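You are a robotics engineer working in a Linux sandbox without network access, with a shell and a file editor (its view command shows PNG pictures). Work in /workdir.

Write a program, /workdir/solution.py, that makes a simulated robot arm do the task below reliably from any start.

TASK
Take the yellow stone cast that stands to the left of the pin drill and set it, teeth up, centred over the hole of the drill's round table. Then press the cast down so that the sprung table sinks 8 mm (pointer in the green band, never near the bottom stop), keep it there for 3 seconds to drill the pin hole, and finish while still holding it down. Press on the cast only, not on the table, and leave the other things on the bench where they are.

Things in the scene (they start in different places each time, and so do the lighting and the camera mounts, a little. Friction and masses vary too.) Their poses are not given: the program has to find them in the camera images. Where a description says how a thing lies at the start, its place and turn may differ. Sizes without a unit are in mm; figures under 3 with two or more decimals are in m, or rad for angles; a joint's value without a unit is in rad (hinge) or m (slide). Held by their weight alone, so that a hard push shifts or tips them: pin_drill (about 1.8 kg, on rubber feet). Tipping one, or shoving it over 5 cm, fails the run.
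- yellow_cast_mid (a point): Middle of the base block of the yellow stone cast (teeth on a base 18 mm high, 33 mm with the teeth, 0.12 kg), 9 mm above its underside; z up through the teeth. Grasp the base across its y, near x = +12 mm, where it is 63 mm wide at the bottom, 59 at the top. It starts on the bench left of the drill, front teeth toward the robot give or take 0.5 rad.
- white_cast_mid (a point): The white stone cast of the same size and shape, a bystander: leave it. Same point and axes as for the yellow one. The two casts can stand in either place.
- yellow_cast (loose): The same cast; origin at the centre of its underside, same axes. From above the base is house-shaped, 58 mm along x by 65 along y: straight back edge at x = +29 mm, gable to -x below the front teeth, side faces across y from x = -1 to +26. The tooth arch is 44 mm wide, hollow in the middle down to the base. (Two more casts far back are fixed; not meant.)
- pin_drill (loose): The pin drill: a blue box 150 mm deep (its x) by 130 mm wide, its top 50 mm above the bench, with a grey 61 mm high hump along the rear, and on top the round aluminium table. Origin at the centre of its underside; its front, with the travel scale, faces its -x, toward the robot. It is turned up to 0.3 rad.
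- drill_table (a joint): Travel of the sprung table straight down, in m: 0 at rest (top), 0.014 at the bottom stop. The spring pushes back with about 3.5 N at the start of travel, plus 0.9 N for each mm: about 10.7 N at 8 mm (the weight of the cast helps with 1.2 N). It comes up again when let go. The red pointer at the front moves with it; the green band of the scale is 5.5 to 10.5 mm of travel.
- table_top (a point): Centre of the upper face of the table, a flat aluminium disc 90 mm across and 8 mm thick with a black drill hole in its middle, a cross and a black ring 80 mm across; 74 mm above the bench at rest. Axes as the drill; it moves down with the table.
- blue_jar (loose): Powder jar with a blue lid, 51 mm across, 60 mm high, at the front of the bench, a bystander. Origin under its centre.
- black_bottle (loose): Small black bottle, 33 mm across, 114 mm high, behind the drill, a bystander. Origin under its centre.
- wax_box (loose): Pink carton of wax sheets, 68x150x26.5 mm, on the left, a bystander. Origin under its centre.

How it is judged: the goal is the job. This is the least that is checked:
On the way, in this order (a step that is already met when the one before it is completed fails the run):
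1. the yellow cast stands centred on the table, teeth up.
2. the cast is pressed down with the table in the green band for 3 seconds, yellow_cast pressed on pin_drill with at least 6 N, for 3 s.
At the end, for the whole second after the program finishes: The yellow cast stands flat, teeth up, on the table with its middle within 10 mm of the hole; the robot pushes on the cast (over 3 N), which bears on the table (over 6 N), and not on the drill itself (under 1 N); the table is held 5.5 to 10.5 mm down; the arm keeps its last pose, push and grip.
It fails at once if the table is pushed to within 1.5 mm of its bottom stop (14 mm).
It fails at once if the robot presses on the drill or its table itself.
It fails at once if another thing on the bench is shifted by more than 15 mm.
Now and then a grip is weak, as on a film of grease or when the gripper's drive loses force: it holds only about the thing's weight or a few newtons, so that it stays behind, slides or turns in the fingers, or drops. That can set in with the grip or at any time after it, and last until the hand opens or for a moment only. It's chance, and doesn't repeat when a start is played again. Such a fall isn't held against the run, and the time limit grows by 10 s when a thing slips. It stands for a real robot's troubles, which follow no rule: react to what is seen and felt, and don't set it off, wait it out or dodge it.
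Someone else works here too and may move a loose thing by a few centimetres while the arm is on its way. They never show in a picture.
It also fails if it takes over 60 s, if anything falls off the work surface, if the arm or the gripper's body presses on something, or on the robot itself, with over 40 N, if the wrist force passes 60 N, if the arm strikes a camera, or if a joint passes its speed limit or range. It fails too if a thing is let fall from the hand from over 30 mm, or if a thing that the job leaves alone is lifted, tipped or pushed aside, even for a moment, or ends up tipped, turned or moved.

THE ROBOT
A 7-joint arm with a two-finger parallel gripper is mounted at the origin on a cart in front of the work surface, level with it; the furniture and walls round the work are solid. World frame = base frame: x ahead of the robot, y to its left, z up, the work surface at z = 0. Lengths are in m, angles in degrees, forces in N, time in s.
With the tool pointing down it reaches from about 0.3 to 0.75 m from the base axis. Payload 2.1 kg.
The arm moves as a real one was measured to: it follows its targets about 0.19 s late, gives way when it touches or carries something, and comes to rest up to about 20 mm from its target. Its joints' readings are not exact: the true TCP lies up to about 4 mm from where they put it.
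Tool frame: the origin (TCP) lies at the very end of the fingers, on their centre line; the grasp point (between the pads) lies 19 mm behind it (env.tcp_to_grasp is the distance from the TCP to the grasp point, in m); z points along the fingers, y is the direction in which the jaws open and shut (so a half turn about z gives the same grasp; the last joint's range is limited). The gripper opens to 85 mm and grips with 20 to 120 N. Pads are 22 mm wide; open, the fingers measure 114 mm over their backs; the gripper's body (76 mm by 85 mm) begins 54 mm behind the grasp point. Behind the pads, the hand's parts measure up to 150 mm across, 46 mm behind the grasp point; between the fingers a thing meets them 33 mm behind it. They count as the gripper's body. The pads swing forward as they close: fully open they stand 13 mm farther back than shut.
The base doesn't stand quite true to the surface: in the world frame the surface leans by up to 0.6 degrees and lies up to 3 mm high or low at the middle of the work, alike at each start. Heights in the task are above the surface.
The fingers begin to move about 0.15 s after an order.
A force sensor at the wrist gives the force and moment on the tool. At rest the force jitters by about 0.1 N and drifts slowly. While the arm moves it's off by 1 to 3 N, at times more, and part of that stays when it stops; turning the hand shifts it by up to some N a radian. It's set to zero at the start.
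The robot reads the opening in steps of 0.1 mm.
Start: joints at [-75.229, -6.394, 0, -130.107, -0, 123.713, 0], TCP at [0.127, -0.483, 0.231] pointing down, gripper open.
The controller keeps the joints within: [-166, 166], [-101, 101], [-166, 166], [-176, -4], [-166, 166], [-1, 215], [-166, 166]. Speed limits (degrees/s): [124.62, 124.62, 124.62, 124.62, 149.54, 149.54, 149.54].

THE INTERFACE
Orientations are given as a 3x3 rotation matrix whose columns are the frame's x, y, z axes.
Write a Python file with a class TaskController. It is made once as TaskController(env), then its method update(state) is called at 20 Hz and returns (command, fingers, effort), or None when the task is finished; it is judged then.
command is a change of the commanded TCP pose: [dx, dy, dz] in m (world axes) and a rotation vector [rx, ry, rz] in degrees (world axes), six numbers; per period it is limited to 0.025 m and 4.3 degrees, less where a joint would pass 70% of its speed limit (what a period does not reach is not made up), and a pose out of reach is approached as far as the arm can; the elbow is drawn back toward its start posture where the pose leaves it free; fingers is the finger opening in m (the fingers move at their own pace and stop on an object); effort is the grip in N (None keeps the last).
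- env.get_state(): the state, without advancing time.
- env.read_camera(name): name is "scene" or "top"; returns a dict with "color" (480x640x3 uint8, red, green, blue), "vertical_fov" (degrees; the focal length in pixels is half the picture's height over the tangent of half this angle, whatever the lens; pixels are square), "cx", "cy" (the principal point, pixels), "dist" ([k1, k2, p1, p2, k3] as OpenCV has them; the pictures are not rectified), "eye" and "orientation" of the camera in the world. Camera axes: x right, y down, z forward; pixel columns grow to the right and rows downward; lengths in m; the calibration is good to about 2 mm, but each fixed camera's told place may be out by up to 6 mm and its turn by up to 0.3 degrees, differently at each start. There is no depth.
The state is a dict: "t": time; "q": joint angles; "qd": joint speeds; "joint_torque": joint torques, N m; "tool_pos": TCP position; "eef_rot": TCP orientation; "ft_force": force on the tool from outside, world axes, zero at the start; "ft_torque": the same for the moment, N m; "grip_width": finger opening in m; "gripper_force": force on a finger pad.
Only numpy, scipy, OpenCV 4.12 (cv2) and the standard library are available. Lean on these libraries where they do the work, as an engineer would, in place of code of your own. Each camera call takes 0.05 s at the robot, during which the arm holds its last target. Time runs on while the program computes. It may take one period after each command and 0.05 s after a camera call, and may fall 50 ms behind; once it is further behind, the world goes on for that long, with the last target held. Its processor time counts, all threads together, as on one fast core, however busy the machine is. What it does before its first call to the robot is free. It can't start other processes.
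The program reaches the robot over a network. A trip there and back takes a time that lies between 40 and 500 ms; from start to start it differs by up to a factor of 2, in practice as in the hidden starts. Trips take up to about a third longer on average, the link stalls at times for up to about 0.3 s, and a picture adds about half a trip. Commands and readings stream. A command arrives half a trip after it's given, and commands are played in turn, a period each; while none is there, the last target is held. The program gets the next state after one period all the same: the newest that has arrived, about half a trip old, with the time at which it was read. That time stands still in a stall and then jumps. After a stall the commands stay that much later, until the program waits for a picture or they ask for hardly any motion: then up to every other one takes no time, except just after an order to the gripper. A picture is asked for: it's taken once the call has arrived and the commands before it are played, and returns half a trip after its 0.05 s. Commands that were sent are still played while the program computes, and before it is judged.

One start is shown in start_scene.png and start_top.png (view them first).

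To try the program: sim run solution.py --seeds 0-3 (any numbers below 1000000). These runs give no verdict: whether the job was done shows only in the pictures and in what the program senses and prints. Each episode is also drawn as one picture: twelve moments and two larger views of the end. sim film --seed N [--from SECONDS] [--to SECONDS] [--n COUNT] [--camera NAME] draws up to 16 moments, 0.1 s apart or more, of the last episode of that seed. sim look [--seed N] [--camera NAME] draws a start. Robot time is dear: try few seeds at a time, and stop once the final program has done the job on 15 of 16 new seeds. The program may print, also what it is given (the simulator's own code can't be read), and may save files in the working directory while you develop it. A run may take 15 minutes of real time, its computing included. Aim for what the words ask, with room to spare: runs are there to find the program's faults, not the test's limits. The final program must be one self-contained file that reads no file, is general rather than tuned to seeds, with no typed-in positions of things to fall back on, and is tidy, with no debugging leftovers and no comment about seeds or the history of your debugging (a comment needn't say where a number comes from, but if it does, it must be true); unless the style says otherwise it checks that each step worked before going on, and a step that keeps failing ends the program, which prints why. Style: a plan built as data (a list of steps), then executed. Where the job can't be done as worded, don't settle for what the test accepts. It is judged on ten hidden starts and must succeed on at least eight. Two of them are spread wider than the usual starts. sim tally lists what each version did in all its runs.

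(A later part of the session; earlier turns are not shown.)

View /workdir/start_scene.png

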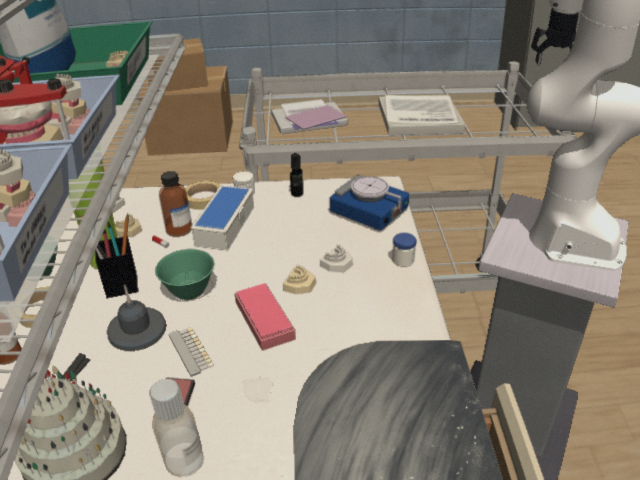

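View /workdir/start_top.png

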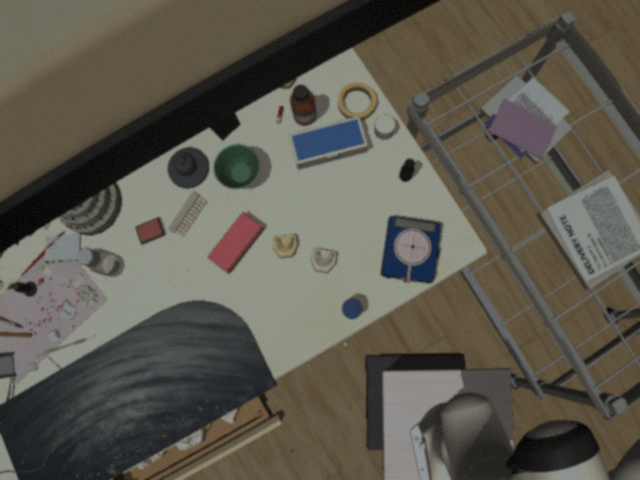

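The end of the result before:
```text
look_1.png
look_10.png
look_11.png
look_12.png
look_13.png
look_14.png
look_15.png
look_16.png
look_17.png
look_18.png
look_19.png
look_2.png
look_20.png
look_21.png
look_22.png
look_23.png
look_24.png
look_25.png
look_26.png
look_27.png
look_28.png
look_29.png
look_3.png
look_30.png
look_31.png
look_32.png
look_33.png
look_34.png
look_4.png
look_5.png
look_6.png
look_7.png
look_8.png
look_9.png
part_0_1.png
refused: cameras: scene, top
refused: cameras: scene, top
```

```bash
cd /workdir; for s in $(seq 19 42); do sim look --seed $s --camera top;  sim look --seed $s --camera scene; done >/dev/null
cat > mkset.py <<'E'
# approximate calibration of the drawn starts (by features), for offline vision tests only
import pickle,cv2,numpy as np
from scipy.optimize import least_squares
from scipy.spatial.transform import Rotation as Ro
import vis
d=pickle.load(open('data/cap0.pkl','rb'))
sift=cv2.SIFT_create(contrastThreshold=.01)
def feat(im): return sift.detectAndCompute(cv2.createCLAHE(2).apply(cv2.cvtColor(im,cv2.COLOR_RGB2GRAY)),None)
ref={k:feat(d[k][0]['color']) for k in('top','scene')}
idx=[(3+i,2+2*i,3+2*i) for i in range(6)]+[(9+i,15+2*i,16+2*i) for i in range(34)]
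out={}
for s,a,b in idx:
    o={}
    for k,n in(('top',a),('scene',b)):
        im=cv2.imread(f'pics/look_{n}.png')[...,::-1].copy(); kp,de=feat(im); c=dict(d[k][0]); V=vis.View(c)
        m=[x for x,y in cv2.BFMatcher().knnMatch(ref[k][1],de,2) if x.distance<.75*y.distance]
        P=V.on_plane(np.array([ref[k][0][x.queryIdx].pt for x in m]),.02); uv=np.array([kp[x.trainIdx].pt for x in m])
        ok=(P[:,0]>.5)&(P[:,1]>-.1)&(P[:,0]<1.05)&(P[:,1]<1); P=P[ok];uv=uv[ok]
        def f(q):
            V.eye=c['eye']+q[:3]*.01; V.rot=Ro.from_rotvec(q[3:]*.02).as_matrix()@c['orientation']
            return np.r_[(V.project(P)-uv).ravel(),q*1.]
        q=least_squares(f,np.zeros(6),loss='soft_l1').x; q=least_squares(f,q,loss='cauchy').x; f(q)
        c.update(color=im,eye=V.eye,orientation=V.rot); o[k]=c
    out[s]=o
for n in(0,1):
    e=pickle.load(open(f'data/cap{n}.pkl','rb')); out[n]={k:e[k][0] for k in('top','scene')}
pickle.dump(out,open('looks.pkl','wb'))
E
cat > vis.py <<'E'
import cv2
import numpy as np
from scipy.optimize import least_squares
from scipy.spatial.transform import Rotation

cv2.setNumThreads(1)

# ---------------------------------------------------------------- the things (m)

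BASE_HEIGHT, CAST_HEIGHT = 0.018, 0.033
TABLE_HEIGHT, TABLE_RADIUS, RING_RADIUS = 0.074, 0.045, 0.040
REACH = (0.25, 0.82)


def mirrored(half, z):
    """Points of an outline that is symmetric in y, from one half in mm."""
    return np.array([(x / 1e3, s * y / 1e3, z) for x, y in half for s in (1, -1)])


CAST_PARTS = (  # two convex solids: the base and the tooth arch
    np.vstack([mirrored([(29, 28), (26, 30.5), (-1, 32.5), (-29, 16)], 0.0),
               mirrored([(27, 26), (24.5, 28.5), (-1, 30.5), (-27, 15)], BASE_HEIGHT)]),
    np.vstack([mirrored([(23, 22), (8, 22), (-5, 16), (-13, 6)], BASE_HEIGHT),
               mirrored([(21, 20), (8, 20), (-4, 14), (-11, 5)], CAST_HEIGHT - 0.001)]),
)


def turn(yaw):
    return Rotation.from_euler("z", yaw).as_matrix()


def wrap(angle):
    return (angle + np.pi) % (2 * np.pi) - np.pi


# ---------------------------------------------------------------- vision

class View:
    """One picture with its camera model, white-balanced so that the bench is (1, 1, 1)."""

    def __init__(self, shot, shift=np.zeros(3)):
        self.eye = np.asarray(shot["eye"]) + shift
        self.rot = np.asarray(shot["orientation"])
        self.focal = shot["color"].shape[0] / 2 / np.tan(np.radians(shot["vertical_fov"]) / 2)
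        self.matrix = np.array([[self.focal, 0, shot["cx"]], [0, self.focal, shot["cy"]], [0, 0, 1]])
        self.dist = np.asarray(shot["dist"], float)
        self.image = shot["color"].astype(np.float32)
        self.image /= self._bench_colour()
        red, green, blue = cv2.split(cv2.GaussianBlur(self.image, (0, 0), 0.6) + 0.03)
        self.grey = self.image.mean(axis=2)
        self.yellow = np.log((red + green) / (2 * blue))
        self.redness = np.log(red / green)

    def _bench_colour(self):
        """The bench is the commonest bright colour in front of the robot."""
        r, a = np.meshgrid(np.linspace(0.4, 0.7, 30), np.linspace(-0.1, 0.8, 40))
        colours = self.sample(self.image, np.stack([r * np.cos(a), r * np.sin(a), 0 * r], -1)).reshape(-1, 3)
        level = colours.sum(axis=1)
        return np.median(colours[level >= np.median(level)], axis=0)

    def project(self, points):
        local = (np.asarray(points, float) - self.eye) @ self.rot
        x, y = local[..., 0] / local[..., 2], local[..., 1] / local[..., 2]
        k1, k2, p1, p2, k3 = self.dist
        r2 = x * x + y * y
        gain = 1 + r2 * (k1 + r2 * (k2 + r2 * k3))
        bent = np.stack([x * gain + 2 * p1 * x * y + p2 * (r2 + 2 * x * x),
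                         y * gain + 2 * p2 * x * y + p1 * (r2 + 2 * y * y)], -1)
        return bent * self.focal + self.matrix[:2, 2]

    def on_plane(self, pixels, z):
        flat = cv2.undistortPoints(np.asarray(pixels, float).reshape(-1, 1, 2), self.matrix, self.dist)
        rays = np.c_[flat[:, 0], np.ones(len(flat))] @ self.rot.T
        return self.eye + rays * ((z - self.eye[2]) / rays[:, 2:])

    def sample(self, image, points):
        pixels = self.project(points).astype(np.float32)
        return cv2.remap(image, pixels, None, cv2.INTER_LINEAR, borderMode=cv2.BORDER_REPLICATE)

    def pixel_size(self, point):
        return np.linalg.norm(point - self.eye) / self.focal


def level_grid(centre, half, step):
    """A square of world points round `centre`; rows run along x and columns along y."""
    ticks = np.arange(-round(half / step), round(half / step) + 1) * step
    x, y = np.meshgrid(ticks, ticks, indexing="ij")
    return np.stack([x, y, 0 * x], -1) + centre


def inside_depth(outline, pixels):
    """How far each pixel lies inside the convex hull of `outline` (negative outside)."""
    hull = outline[cv2.convexHull(outline.astype(np.float32), returnPoints=False)[:, 0]]
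    edges = np.roll(hull, -1, axis=0) - hull
    normals = np.c_[-edges[:, 1], edges[:, 0]] / np.linalg.norm(edges, axis=1, keepdims=True)
    return (pixels @ normals.T - (hull * normals).sum(axis=1)).min(axis=1)


class Sighting:
    """A cast pose fitted to a picture; `score` is the share of the yellow that it explains."""

    def __init__(self, pos, yaw, score, seen):
        self.pos, self.yaw, self.score, self.seen = pos, yaw, score, seen

    def __repr__(self):
        return f"{np.round(self.pos * 1e3, 1)} mm, {np.degrees(self.yaw):.0f} deg, fit {self.score:.2f}, {self.seen:.0%} seen"


def fit_cast(view, pos, yaws, hidden=()):
    """Fit the silhouette of an upright cast at the height of `pos` to the yellow pixels near it.

    `hidden` lists convex solids that may stand in front of it.
    """
    half = int(0.055 / view.pixel_size(pos))
    u, v = np.round(view.project(pos + [0, 0, 0.012])).astype(int)
    rows, cols = np.mgrid[max(v - half, 0):min(v + half + 1, 480), max(u - half, 0):min(u + half + 1, 640)]
    pixels = np.c_[cols.ravel(), rows.ravel()].astype(float)
    usable = cv2.erode(view.grey[rows, cols], np.ones((3, 3))).ravel() > 0.25
    for solid in hidden:
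        usable &= inside_depth(view.project(solid), pixels) < -1
    yellow = np.where(view.redness[rows, cols] < 0.25, view.yellow[rows, cols], 0).ravel()[usable]
    if (yellow > 0.12).sum() < 30:
        return None
    level = np.median(yellow[yellow > 0.12])
    observed = np.clip((yellow / level - 0.15) / 0.7, 0, 1)

    def silhouette(p, at):
        place = pos + [p[0] / 1e3, p[1] / 1e3, 0]
        rot = turn(p[2] / 30)
        depth = np.maximum(*(inside_depth(view.project(place + part @ rot.T), at) for part in CAST_PARTS))
        return 0.5 + 0.5 * np.tanh(depth / 0.9)

    visible = pixels[usable]
    best = min((least_squares(lambda p: silhouette(p, visible) - observed, [0, 0, yaw * 30],
                              method="lm", xtol=1e-3, ftol=1e-3, max_nfev=60) for yaw in yaws),
               key=lambda fit: fit.cost)
    model = silhouette(best.x, pixels)
    return Sighting(pos + [best.x[0] / 1e3, best.x[1] / 1e3, 0], wrap(best.x[2] / 30),
                    1 - 2 * best.cost / max((observed ** 2).sum(), 1), model[usable].sum() / max(model.sum(), 1))


def yellow_blobs(view, z):
    """Places at height z of the cast-sized yellow patches within the arm's reach."""
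    mask = (view.yellow > 0.15) & (np.abs(view.redness - 0.04) < 0.16) & (view.grey > 0.25)
    mask = cv2.morphologyEx(mask.astype(np.uint8), cv2.MORPH_OPEN, np.ones((3, 3)))
    _, _, stats, centres = cv2.connectedComponentsWithStats(mask)
    places = view.on_plane(centres, z + 0.014) - [0, 0, 0.014]
    return [place for place, stat in zip(places[1:], stats[1:])
            if REACH[0] < np.hypot(*place[:2]) < REACH[1]
            and 1000e-6 < stat[cv2.CC_STAT_AREA] * view.pixel_size(place) ** 2 < 5000e-6]


def table_pattern(step):
    """The table's face from above (hole and ring dark) and the mask of the disc."""
    r = np.linalg.norm(level_grid(np.zeros(3), TABLE_RADIUS, step), axis=2)
    face = 1 - 0.6 * np.exp(-(r / 0.004) ** 2) - 0.25 * np.exp(-((r - RING_RADIUS) / 0.0025) ** 2)
    return face.astype(np.float32), (r < TABLE_RADIUS - 0.002).astype(np.float32)


def fit_table(view, near, span):
    """Centre of the table within `span` of `near`, and how well its markings match."""
    step = 0.001
    face, disc = table_pattern(step)
    grid = level_grid(near, TABLE_RADIUS + span, step)
    light = np.minimum(view.image[..., 0], view.image[..., 2])
    match = np.nan_to_num(cv2.matchTemplate(view.sample(light, grid), face, cv2.TM_CCOEFF_NORMED, mask=disc))
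    i, j = np.unravel_index(match.argmax(), match.shape)
    return grid[i + len(face) // 2, j + len(face) // 2], match[i, j]


def find_table(view):
    """The table is the pale disc that stands in the middle of a blue box."""
    step = 0.005
    grid = level_grid(np.array([REACH[1] / 2, 0, TABLE_HEIGHT]), REACH[1] * 0.6, step)
    blue = view.sample((view.yellow < -0.4).astype(np.float32), grid)
    r = np.linalg.norm(level_grid(np.zeros(3), 0.07, step), axis=2)
    ring, disc = (r > 0.048) & (r < 0.062), r < 0.04
    score = cv2.filter2D(blue, -1, ring / ring.sum() - 2 * disc / disc.sum())
    i, j = np.unravel_index(score.argmax(), score.shape)
    return fit_table(view, grid[i, j], 0.02)
E
python3 mkset.py; cat > tv.py <<'E'
import pickle,time,numpy as np,cv2
from vis import *
L=pickle.load(open('looks.pkl','rb')); tiles=[]
for s,o in sorted(L.items()):
    t0=time.time(); T,S=View(o['top']),View(o['scene']); t1=time.time()
    c=[fit_cast(T,p,np.arange(6)*np.pi/3) for p in yellow_blobs(T,0)]; t2=time.time()
    c=sorted([x for x in c if x],key=lambda x:-x.score)
    b=min(yellow_blobs(S,0),key=lambda p:np.linalg.norm(p-c[0].pos))
    cs=fit_cast(S,b,[c[0].yaw]); t3=time.time()
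    tt=find_table(T); ts=fit_table(S,tt[0],.04)
    print(s,c[0],[round(float(x.score),2) for x in c[1:]],'|',np.round((cs.pos-c[0].pos)[:2]*1e3),round(np.degrees(cs.yaw-c[0].yaw)),round(cs.score,2),'|',np.round(tt[0][:2]*1e3),round(tt[1],2),np.round((ts[0]-tt[0])[:2]*1e3),round(ts[1],2),np.round(np.diff([t0,t1,t2,t3,time.time()]),2))
E
OMP_NUM_THREADS=1 python3 tv.py
```

```text
[ WARN:0@12.251] global loadsave.cpp:275 findDecoder imread_('pics/look_35.png'): can't open/read file: check file path/integrity
Traceback (most recent call last):
  File "/workdir/mkset.py", line 15, in <module>
    im=cv2.imread(f'pics/look_{n}.png')[...,::-1].copy(); kp,de=feat(im); c=dict(d[k][0]); V=vis.View(c)
       ~~~~~~~~~~~~~~~~~~~~~~~~~~~~~~~~^^^^^^^^^^
TypeError: 'NoneType' object is not subscriptable
Traceback (most recent call last):
  File "/workdir/tv.py", line 3, in <module>
    L=pickle.load(open('looks.pkl','rb')); tiles=[]
                  ~~~~^^^^^^^^^^^^^^^^^^
FileNotFoundError: [Errno 2] No such file or directory: 'looks.pkl'
```

```bash
cd /workdir; ls -t pics | head -50 | sort -V | tr '\n' ' '; sed -i 's/^idx=.*/import glob,re\nN=sorted(int(re.findall(r"\\d+",f)[0]) for f in glob.glob("pics\/look_*"))[14:]\nidx=[(3+i,2+2*i,3+2*i) for i in range(6)]+[(9+i,N[2*i],N[2*i+1]) for i in range(len(N)\/\/2)]/' mkset.py; python3 mkset.py;  OMP_NUM_THREADS=1 python3 tv.py
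```

```text
look_34.png look_36.png look_37.png look_38.png look_39.png look_40.png look_41.png look_42.png look_43.png look_44.png look_45.png look_46.png look_47.png look_48.png look_49.png look_50.png look_51.png look_52.png look_53.png look_54.png look_55.png look_56.png look_57.png look_58.png look_59.png look_60.png look_61.png look_62.png look_63.png look_64.png look_65.png look_66.png look_67.png look_68.png look_69.png look_70.png look_71.png look_72.png look_73.png look_74.png look_75.png look_76.png look_77.png look_78.png look_79.png look_80.png look_81.png look_82.png look_83.png part_0_1.png 0 [452.2 323.5   0. ] mm, 5 deg, fit 0.98, 100% seen [0.79, 0.59, 0.56, 0.49, 0.48, 0.48, 0.47, 0.44, 0.4, 0.36, 0.36, 0.36, -0.1, -0.16] | [ 5. -1.] 4 0.96 | [433. 132.] 0.87 [4. 3.] 0.8 [0.03 1.83 0.01 0.02]
1 [529.6 278.7   0. ] mm, 18 deg, fit 0.98, 100% seen [0.71, 0.6, 0.54, 0.54, 0.53, 0.49, 0.41, 0.38, 0.36, 0.36, 0.16, 0.04, 0.02, 0.02] | [-13.   2.] 2 0.97 | [510.  76.] 0.86 [-14.   5.] 0.84 [0.03 2.03 0.01 0.02]
3 [605.6 303.5   0. ] mm, -43 deg, fit 0.97, 100% seen [0.56, 0.51, 0.5, 0.5, 0.47, 0.39, 0.39, 0.39, 0.35, 0.34, -0.23, -0.24] | [2. 3.] -3 0.87 | [484.  79.] 0.85 [3. 8.] 0.83 [0.02 1.7  0.02 0.02]
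4 [495.2 360.9   0. ] mm, -9 deg, fit 0.98, 100% seen [0.78, 0.57, 0.56, 0.51, 0.47, 0.47, 0.41, 0.37, 0.29, 0.28] | [0. 4.] 0 0.91 | [515.  82.] 0.88 [-2. 14.] 0.82 [0.02 1.35 0.02 0.02]
5 [439.4 240.8   0. ] mm, -41 deg, fit 0.99, 100% seen [0.78, 0.59, 0.54, 0.5, 0.48, 0.42, 0.38, 0.14] | [ 3. -3.] 3 0.88 | [586. 128.] 0.87 [3. 0.] 0.84 [0.02 1.07 0.02 0.02]
6 [373.6 352.1   0. ] mm, 9 deg, fit 0.99, 100% seen [0.79, 0.55, 0.54, 0.5, 0.48, 0.4, 0.36, -0.06] | [-1.  8.] 2 0.96 | [479. 146.] 0.86 [-4. 15.] 0.83 [0.02 1.17 0.02 0.02]
7 [549.4 295.5   0. ] mm, -9 deg, fit 0.99, 100% seen [0.77, 0.53, 0.52, 0.52, 0.52, 0.48, 0.47, 0.43, 0.38, 0.38, 0.35, 0.25, 0.18, 0.15] | [11. -3.] -1 0.9 | [456.  56.] 0.84 [14. 10.] 0.85 [0.02 1.93 0.01 0.02]
8 [476.7 416.9   0. ] mm, 3 deg, fit 0.97, 100% seen [0.8, 0.58, 0.52, 0.52, 0.51, 0.5, 0.5, 0.45, 0.44, 0.39, 0.37, 0.36, 0.35, 0.34, 0.3] | [-2.  3.] 5 0.93 | [535. 284.] 0.87 [-3.  1.] 0.88 [0.02 2.2  0.02 0.02]
9 [379.1 404.9   0. ] mm, 27 deg, fit 0.99, 100% seen [0.7, 0.53, 0.53, 0.53, 0.48, 0.47, 0.4, 0.4, 0.24] | [ 5. -6.] 0 0.98 | [431. 241.] 0.87 [ 4. -5.] 0.86 [0.02 1.39 0.01 0.02]
10 [460.2 406.2   0. ] mm, 24 deg, fit 0.98, 100% seen [0.52, 0.51, 0.5, 0.5, 0.43, 0.42, 0.39, 0.34, 0.19, 0.09, -0.2, -0.25] | [ 6. -2.] 1 0.98 | [556. 100.] 0.86 [5. 0.] 0.83 [0.02 1.66 0.01 0.02]
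11 [383.3 326.5   0. ] mm, -44 deg, fit 0.99, 100% seen [0.72, 0.56, 0.55, 0.5, 0.5, 0.5, 0.41, 0.4, 0.37, 0.36, 0.15, 0.05, 0.04] | [3. 8.] -1 0.89 | [553. 130.] 0.86 [-2. 10.] 0.82 [0.02 2.47 0.02 0.02]
12 [475.4 433.9   0. ] mm, -35 deg, fit 0.97, 100% seen [0.79, 0.54, 0.51, 0.48, 0.4, 0.38, -0.03] | [1. 3.] 2 0.88 | [449. 141.] 0.86 [-4. 14.] 0.84 [0.02 0.99 0.03 0.02]
13 [574.3 431.1   0. ] mm, -24 deg, fit 0.97, 100% seen [0.7, 0.6, 0.54, 0.48, 0.48, 0.42, 0.39, 0.37, 0.35, 0.21, 0.13, -0.18, -0.19] | [ 3. -2.] 3 0.9 | [472.  75.] 0.86 [6. 1.] 0.84 [0.02 1.96 0.03 0.02]
14 [508.6 423.2   0. ] mm, 33 deg, fit 0.97, 100% seen [0.76, 0.56, 0.55, 0.5, 0.5, 0.49, 0.43, 0.41, 0.39, 0.38, 0.37, 0.37, -0.04] | [5. 2.] -2 0.97 | [578. 236.] 0.85 [1. 3.] 0.82 [0.02 2.21 0.01 0.02]
15 [352.2 387.6   0. ] mm, -20 deg, fit 0.98, 100% seen [0.67, 0.64, 0.57, 0.54, 0.47, 0.47, 0.45, 0.41, 0.38, 0.27] | [-2.  7.] -4 0.91 | [448. 137.] 0.85 [-2.  4.] 0.85 [0.02 1.58 0.02 0.02]
16 [428.  423.2   0. ] mm, 38 deg, fit 0.98, 100% seen [0.8, 0.56, 0.53, 0.52, 0.52, 0.48, 0.47, 0.4, 0.4, 0.27] | [4. 2.] -4 0.96 | [524. 112.] 0.86 [-1.  8.] 0.85 [0.02 1.51 0.02 0.02]
17 [329.2 399.4   0. ] mm, 22 deg, fit 0.99, 100% seen [0.71, 0.59, 0.54, 0.5, 0.46, 0.44, 0.43, 0.38, 0.36, 0.35, 0.35, 0.01, -0.08] | [7. 1.] -1 0.98 | [508. 157.] 0.86 [4. 6.] 0.81 [0.02 2.05 0.01 0.02]
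18 [430.4 335.9   0. ] mm, 20 deg, fit 0.98, 100% seen [0.57, 0.5, 0.49, 0.49, 0.48, 0.42, 0.4, 0.39, 0.36, 0.35, 0.31, -0.19] | [1. 6.] 0 0.98 | [405. 216.] 0.86 [-2.  9.] 0.85 [0.02 2.11 0.02 0.02]
19 [413.8 443.7   0. ] mm, 11 deg, fit 0.98, 100% seen [0.8, 0.56, 0.54, 0.52, 0.5, 0.49, 0.49, 0.44, 0.41, 0.37, 0.37, 0.33, -0.06, -0.26] | [ 6. -2.] 3 0.95 | [430. 231.] 0.87 [3. 4.] 0.86 [0.02 1.94 0.02 0.02]
20 [307.2 316.5   0. ] mm, 23 deg, fit 0.99, 100% seen [0.82, 0.74, 0.56, 0.54, 0.51, 0.5, 0.49, 0.48, 0.45, 0.43, 0.39, 0.36, 0.3, 0.19, 0.13, -0.09, -0.1] | [12.  1.] -1 0.98 | [498. 162.] 0.8 [ 4. 27.] 0.84 [0.02 2.7  0.02 0.02]
21 [459.7 381.2   0. ] mm, -24 deg, fit 0.98, 100% seen [0.8, 0.57, 0.52, 0.51, 0.49, 0.47, 0.44, 0.39, 0.38, 0.38, 0.34, -0.12, -0.15] | [2. 2.] -1 0.9 | [481.  84.] 0.85 [2. 8.] 0.83 [0.02 1.63 0.02 0.02]
22 [431.7 416.5   0. ] mm, 14 deg, fit 0.98, 100% seen [0.73, 0.72, 0.57, 0.56, 0.5, 0.5, 0.44, 0.44, 0.4, 0.39, 0.36, 0.13] | [-10. -13.] 4 0.97 | [533. 114.] 0.87 [ 1. -7.] 0.83 [0.02 1.74 0.01 0.02]
23 [487.2 269.2   0. ] mm, -19 deg, fit 0.99, 100% seen [0.79, 0.64, 0.54, 0.53, 0.52, 0.5, 0.47, 0.42, 0.38, 0.37, 0.12, 0.01, -0.06] | [ 3. 18.] -4 0.89 | [472.  63.] 0.86 [-2. 31.] 0.78 [0.02 2.09 0.02 0.02]
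24 [580.8 323.6   0. ] mm, -11 deg, fit 0.99, 100% seen [0.7, 0.69, 0.61, 0.57, 0.5, 0.47, 0.45, 0.39, 0.13] | [ 3. -2.] -2 0.9 | [432. 196.] 0.86 [ 7. -5.] 0.88 [0.02 1.45 0.02 0.02]
25 [456.1 395.5   0. ] mm, 32 deg, fit 0.99, 100% seen [0.55, 0.54, 0.52, 0.51, 0.47, 0.43, 0.4, 0.39, 0.35, 0.18, 0.06, 0.04] | [ 5. -2.] -1 0.96 | [523. 131.] 0.85 [2. 3.] 0.84 [0.02 1.79 0.02 0.02]
26 [358.7 356.2   0. ] mm, -21 deg, fit 0.98, 100% seen [0.76, 0.58, 0.52, 0.5, 0.49, 0.47, 0.45, 0.43, 0.38, 0.38, 0.36, 0.35, 0.23, -0.16] | [-1. -1.] -1 0.92 | [580. 179.] 0.83 [1. 0.] 0.83 [0.02 2.35 0.02 0.02]
27 [424.  357.1   0. ] mm, -18 deg, fit 0.98, 100% seen [0.58, 0.55, 0.5, 0.49, 0.45, 0.44, 0.39, 0.38, 0.37, 0.34, 0.18, -0.24] | [-1.  3.] -3 0.92 | [456. 146.] 0.86 [-1.  5.] 0.82 [0.02 1.79 0.02 0.02]
28 [512.7 279.    0. ] mm, 20 deg, fit 0.97, 100% seen [0.77, 0.57, 0.55, 0.52, 0.5, 0.46, 0.46, 0.38, 0.38] | [1. 5.] 3 0.96 | [500. 131.] 0.86 [-2.  8.] 0.82 [0.02 1.2  0.01 0.02]
29 [470.6 311.5   0. ] mm, -4 deg, fit 0.98, 100% seen [0.55, 0.54, 0.53, 0.5, 0.47, 0.46, 0.39, 0.38, 0.36, 0.35, -0.22, -0.23] | [2. 4.] 1 0.94 | [488.  85.] 0.87 [-1. 12.] 0.85 [0.02 1.51 0.02 0.02]
30 [529.3 434.6   0. ] mm, -10 deg, fit 0.98, 100% seen [0.8, 0.53, 0.52, 0.5, 0.5, 0.5, 0.5, 0.46, 0.4, 0.39, 0.38, 0.36, 0.35, 0.08] | [2. 2.] -3 0.93 | [395. 151.] 0.85 [0. 8.] 0.86 [0.02 2.09 0.02 0.02]
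31 [524.8 230.8   0. ] mm, -28 deg, fit 0.98, 100% seen [0.55, 0.52, 0.49, 0.48, 0.47, 0.38, 0.38, 0.11] | [-0.  4.] 0 0.91 | [497.  91.] 0.85 [-1.  7.] 0.83 [0.02 1.12 0.01 0.02]
32 [374.4 403.6   0. ] mm, -7 deg, fit 0.99, 100% seen [0.79, 0.58, 0.54, 0.47, 0.45, 0.4, 0.4] | [6. 4.] 7 0.9 | [561. 192.] 0.88 [1. 9.] 0.85 [0.02 0.95 0.03 0.02]
33 [484.5 362.2   0. ] mm, 16 deg, fit 0.99, 100% seen [0.7, 0.62, 0.59, 0.57, 0.46, 0.44, 0.37] | [ 5. -0.] 3 0.96 | [485. 200.] 0.87 [4. 1.] 0.82 [0.02 0.94 0.01 0.02]
34 [425.  370.7   0. ] mm, 11 deg, fit 0.99, 100% seen [0.7, 0.55, 0.51, 0.5, 0.47, 0.42, 0.4, 0.38, 0.38, 0.35, 0.35, 0.04, -0.03] | [5. 0.] 2 0.97 | [420. 188.] 0.87 [5. 5.] 0.86 [0.02 1.98 0.01 0.02]
35 [431.1 259.1   0. ] mm, 25 deg, fit 0.99, 100% seen [0.82, 0.58, 0.54, 0.53, 0.52, 0.47, 0.47, 0.41, 0.38, 0.38, 0.38, 0.34, -0.08, -0.14] | [11.  2.] -2 0.97 | [549. 135.] 0.86 [8. 3.] 0.83 [0.02 1.79 0.01 0.02]
36 [538.8 373.    0. ] mm, 32 deg, fit 0.98, 100% seen [0.71, 0.54, 0.54, 0.53, 0.52, 0.49, 0.48, 0.47, 0.46, 0.43, 0.42, 0.38, 0.37, 0.36, 0.3, 0.19] | [2. 3.] -1 0.97 | [371. 251.] 0.87 [ 1. 10.] 0.88 [0.02 2.62 0.02 0.02]
37 [442.9 304.6   0. ] mm, -11 deg, fit 0.99, 100% seen [0.76, 0.66, 0.61, 0.59, 0.57, 0.54, 0.49, 0.49, 0.47, 0.4, 0.39, 0.27, 0.21] | [2. 1.] 0 0.92 | [474.  49.] 0.87 [4. 8.] 0.83 [0.02 1.59 0.01 0.02]
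38 [362.9 418.3   0. ] mm, -2 deg, fit 0.99, 100% seen [0.69, 0.62, 0.58, 0.49, 0.49, 0.46, 0.45, 0.44, 0.4, 0.37, -0.02] | [ 2. -1.] 4 0.94 | [496. 230.] 0.84 [0. 3.] 0.84 [0.02 1.67 0.02 0.02]
39 [375.9 403.1   0. ] mm, -18 deg, fit 0.99, 100% seen [0.7, 0.56, 0.55, 0.51, 0.5, 0.5, 0.46, 0.43, 0.38, 0.37, 0.35, 0.31, -0.07] | [ 6. -6.] -2 0.92 | [425. 227.] 0.86 [ 5. -2.] 0.86 [0.02 1.93 0.02 0.02]
40 [414.7 338.4   0. ] mm, -22 deg, fit 0.99, 100% seen [0.7, 0.57, 0.56, 0.49, 0.48, 0.48, 0.44, 0.42, 0.41, 0.39, 0.36, 0.36, -0.24] | [-1. -1.] -2 0.91 | [445. 112.] 0.86 [1. 4.] 0.82 [0.02 2.16 0.02 0.02]
41 [503.2 274.8   0. ] mm, 7 deg, fit 0.98, 100% seen [0.77, 0.55, 0.53, 0.52, 0.51, 0.49, 0.47, 0.4, 0.4, 0.37, 0.36, 0.2, 0.1, -0.06] | [5. 4.] 7 0.93 | [481. 128.] 0.85 [ 2. 10.] 0.81 [0.02 2.44 0.01 0.02]
42 [576.  408.8   0. ] mm, 39 deg, fit 0.98, 100% seen [0.93, 0.74, 0.55, 0.54, 0.51, 0.5, 0.41, 0.36, 0.36, -0.02] | [ 3. -1.] 0 0.97 | [468. 113.] 0.86 [3. 1.] 0.84 [0.02 1.53 0.02 0.02]
```

```bash
cd /workdir; cat > tv2.py <<'E'
import pickle,numpy as np,cv2
from vis import *
L=pickle.load(open('looks.pkl','rb')); rows=[]; 
for s in (3,11,23,32,41,9,36,42):
    o=L[s];T,S=View(o['top']),View(o['scene'])
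    c=sorted([x for x in [fit_cast(T,p,np.arange(3)*.6-.6) for p in yellow_blobs(T,0)] if x],key=lambda x:-x.score)
    b=min(yellow_blobs(S,0),key=lambda p:np.linalg.norm(p-c[0].pos)); cs=fit_cast(S,b,[c[0].yaw])
    u,v=np.round(S.project(cs.pos+[0,0,.012])).astype(int); t=[]
    for im in (o['scene']['color'],np.dstack([np.clip(S.yellow*500,0,255).astype(np.uint8)]*3)):
        z=cv2.resize(im[v-22:v+23,u-22:u+23],None,fx=10,fy=10,interpolation=cv2.INTER_CUBIC)
        for p in CAST_PARTS:
            h=cv2.convexHull(((S.project(cs.pos+p@turn(cs.yaw).T)-[u-22,v-22]+.5)*10).astype(np.int32)); cv2.polylines(z,[h],1,(255,0,0),1)
        t.append(z)
    rows.append(np.hstack(t))
cv2.imwrite('z.png',np.vstack([np.hstack(rows[i:i+2]) for i in range(0,8,2)])[...,::-1])
print(c[:2]); cv2.imwrite('z2.png',np.hstack([o['top']['color'][...,::-1],np.dstack([np.clip(T.yellow*500,0,255).astype(np.uint8)]*3)]))
E
OMP_NUM_THREADS=1 python3 tv2.py
```

View /workdir/z.png

View /workdir/z2.png

```text
[[576.  408.8   0. ] mm, 39 deg, fit 0.98, 100% seen, [-133.2  782.5    0. ] mm, 11 deg, fit 0.93, 95% seen]
```

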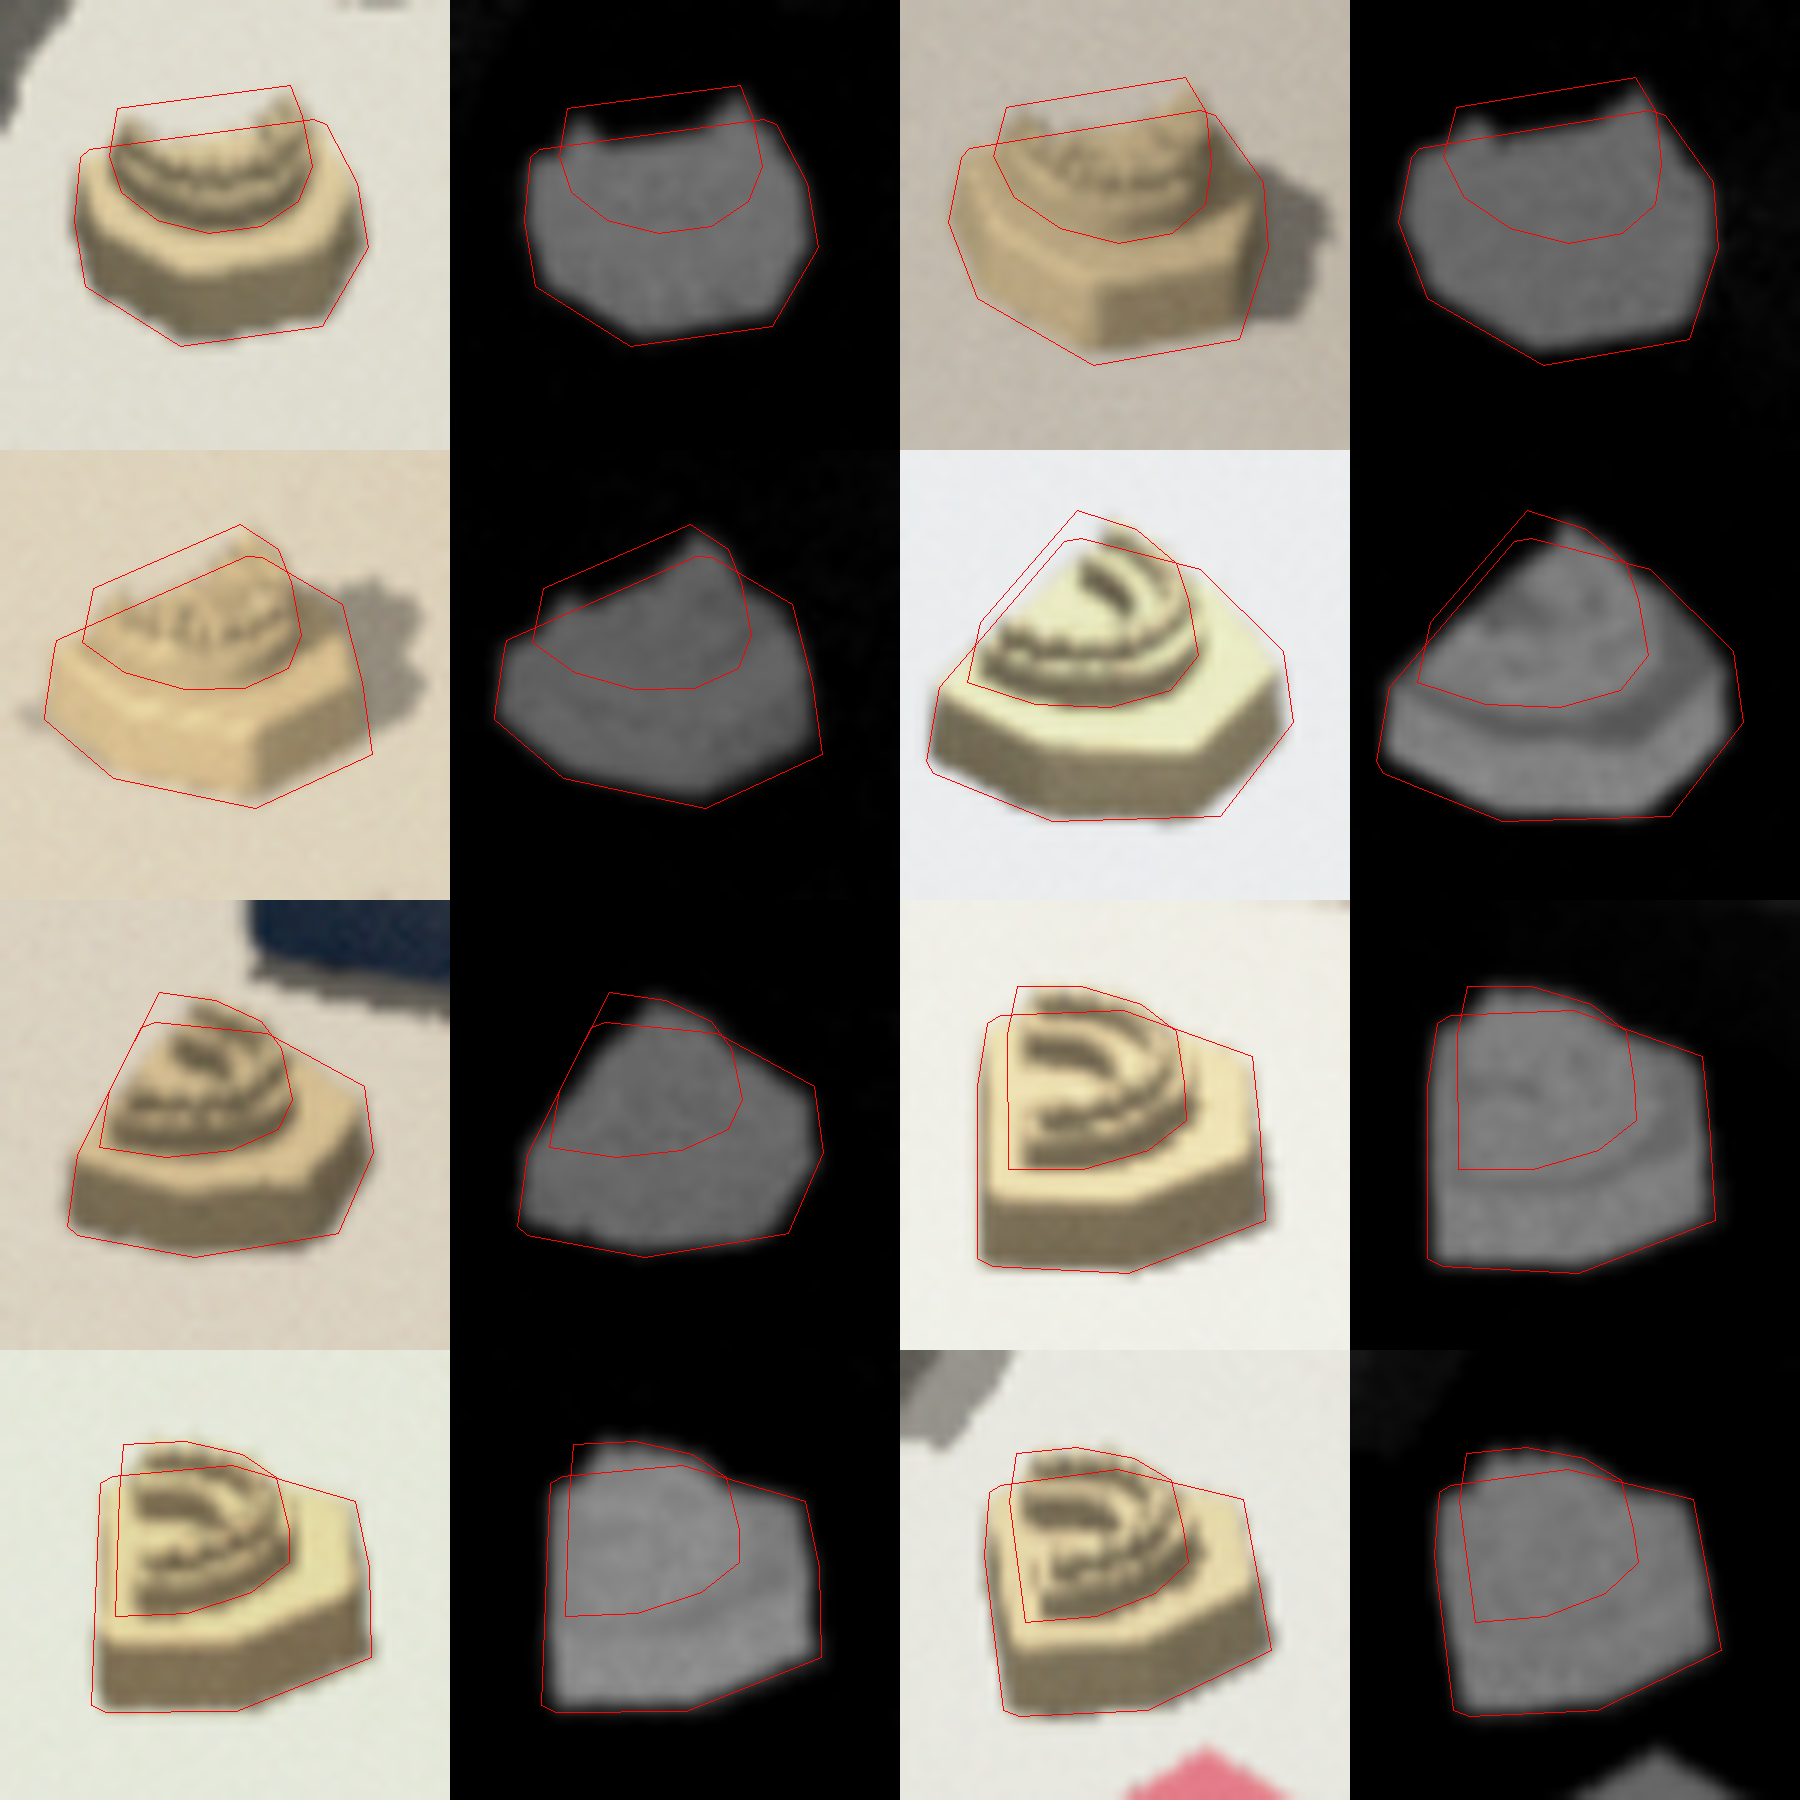

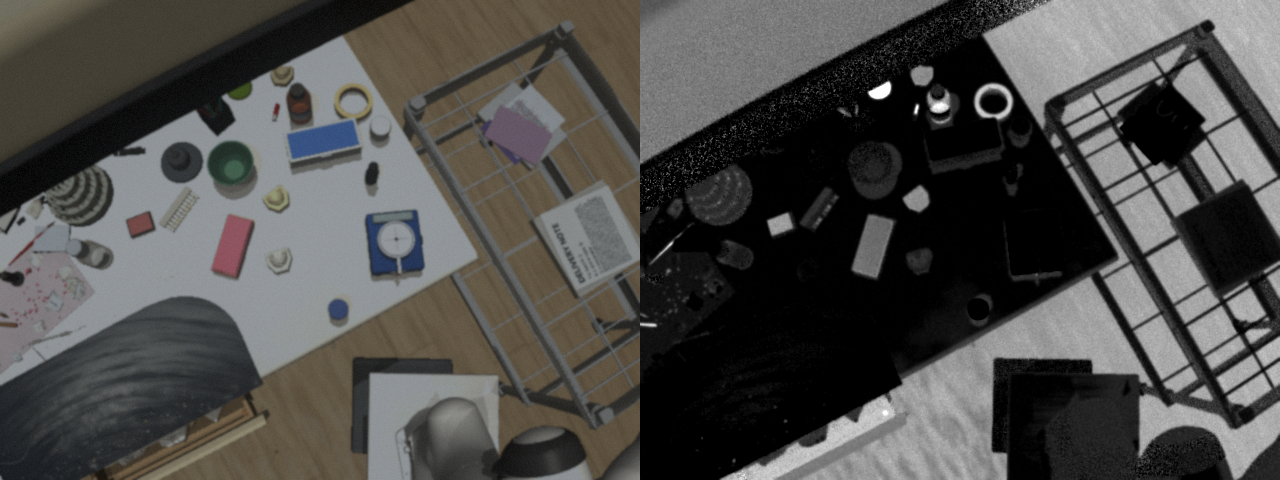

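```bash
cd /workdir; cat > fs.py <<'E'
import pickle,numpy as np,cv2
from vis import *
import vis
L=pickle.load(open('looks.pkl','rb')); D=[]
def parts(s):
    base=np.vstack([mirrored([(29,s[0]),(26,s[1]),(s[2],s[3]),(-29,s[4])],0),mirrored([(29-s[5],s[0]-s[5]/2),(26-s[5]/3,s[1]-s[5]),(s[2],s[3]-s[5]),(-29+s[5],s[4]-s[5]/2)],.018)])
    a=np.array([(s[6],s[7],18),(s[6],s[8],18),(3,s[9],18),(s[10],0,18),(s[11],s[12],s[16]),(s[11],s[12]-4,s[16]),(s[13],s[14],s[16]),(s[15],0,s[16])])/1e3
    return base,a,a*[1,-1,1]
s=np.array([28,30.5,-1,32,16,2,22,22,12,20,-13,17,19,0,15,-10,31,0.4,0.4,.9,.9]);s0=s.copy()
for k,o in sorted(L.items())[:30]:
    T,S=View(o['top']),View(o['scene'])
    c=max([x for x in [fit_cast(T,p,[-.4,.4]) for p in yellow_blobs(T,0) if p[0]>.25 and p[1]>.1] if x],key=lambda x:x.score)
    b=min(yellow_blobs(S,0),key=lambda p:np.linalg.norm(p-c.pos)); cs=fit_cast(S,b,[c.yaw])
    for i,(V,x) in enumerate(((T,c),(S,cs))):
        u,v=np.round(V.project(x.pos+[0,0,.012])).astype(int); r,cc=np.mgrid[v-20:v+21,u-20:u+21]
        y=np.where(V.redness[r,cc]<.25,V.yellow[r,cc],0).ravel(); ob=np.clip((y/np.median(y[y>.12])-.15)/.7,0,1)
        D.append([V,i,np.c_[cc.ravel(),r.ravel()].astype(float),ob,np.r_[x.pos[:2]*1e3,x.yaw*30]])
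def res(d,p,s,P):
    V,i,px,ob,_=d; dep=np.max([inside_depth(V.project([p[0]/1e3,p[1]/1e3,0]+q@turn(p[2]/30).T),px) for q in P],0)
    return .5+.5*np.tanh((dep-s[17+i])/s[19+i])-ob
for it in range(4):
    s=least_squares(lambda s:np.concatenate([res(d,d[4],s,parts(s)) for d in D]+[(s-s0)*.3]),s,max_nfev=6,x_scale='jac',diff_step=1e-3).x
    P=parts(s)
    for d in D: d[4]=least_squares(lambda p:res(d,p,s,P),d[4]).x
    print(np.round(s,1)); 
e=np.array([D[i+1][4]-D[i][4] for i in range(0,len(D),2)])*[1,1,1.9]; print(e.mean(0),e.std(0))
print(np.round([1-(res(d,d[4],s,P)**2).sum()/(d[3]**2).sum() for d in D],3))
E
OMP_NUM_THREADS=1 python3 fs.py
```

```text
[ 27.7  31.2  -2.5  32.9  16.    1.8  24.9  23.6   8.1  20.2 -13.1  16.3
  20.6  -1.4  17.6 -14.9  33.2   0.5   0.7   0.7   0.7]
[ 25.9  31.1  -2.5  33.   16.4   1.8  25.2  21.8  10.2  21.3 -13.   15.7
  21.2  -2.   17.7 -14.9  33.2   0.5   0.7   0.7   0.7]
[ 25.5  31.   -2.5  33.   16.5   1.8  25.1  21.7  10.5  21.4 -13.   15.5
  21.3  -2.3  17.7 -14.8  33.2   0.5   0.7   0.7   0.7]
[ 25.3  31.   -2.5  33.   16.6   1.9  25.   21.7  10.7  21.4 -13.   15.4
  21.3  -2.4  17.8 -14.9  33.1   0.5   0.7   0.7   0.7]
[ 2.62476347  1.63943372 -0.01411737] [4.93260566 5.18196159 0.82301853]
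[0.998 0.996 0.997 0.996 0.996 0.996 0.997 0.996 0.996 0.995 0.996 0.997
 0.99  0.996 0.993 0.989 0.997 0.995 0.996 0.996 0.995 0.996 0.995 0.993
 0.995 0.998 0.995 0.994 0.997 0.997 0.996 0.995 0.997 0.997 0.997 0.996
 0.998 0.993 0.964 0.975 0.997 0.997 0.995 0.996 0.993 0.995 0.993 0.995
 0.995 0.992 0.998 0.998 0.996 0.996 0.992 0.996 0.998 0.997 0.994 0.995]
```

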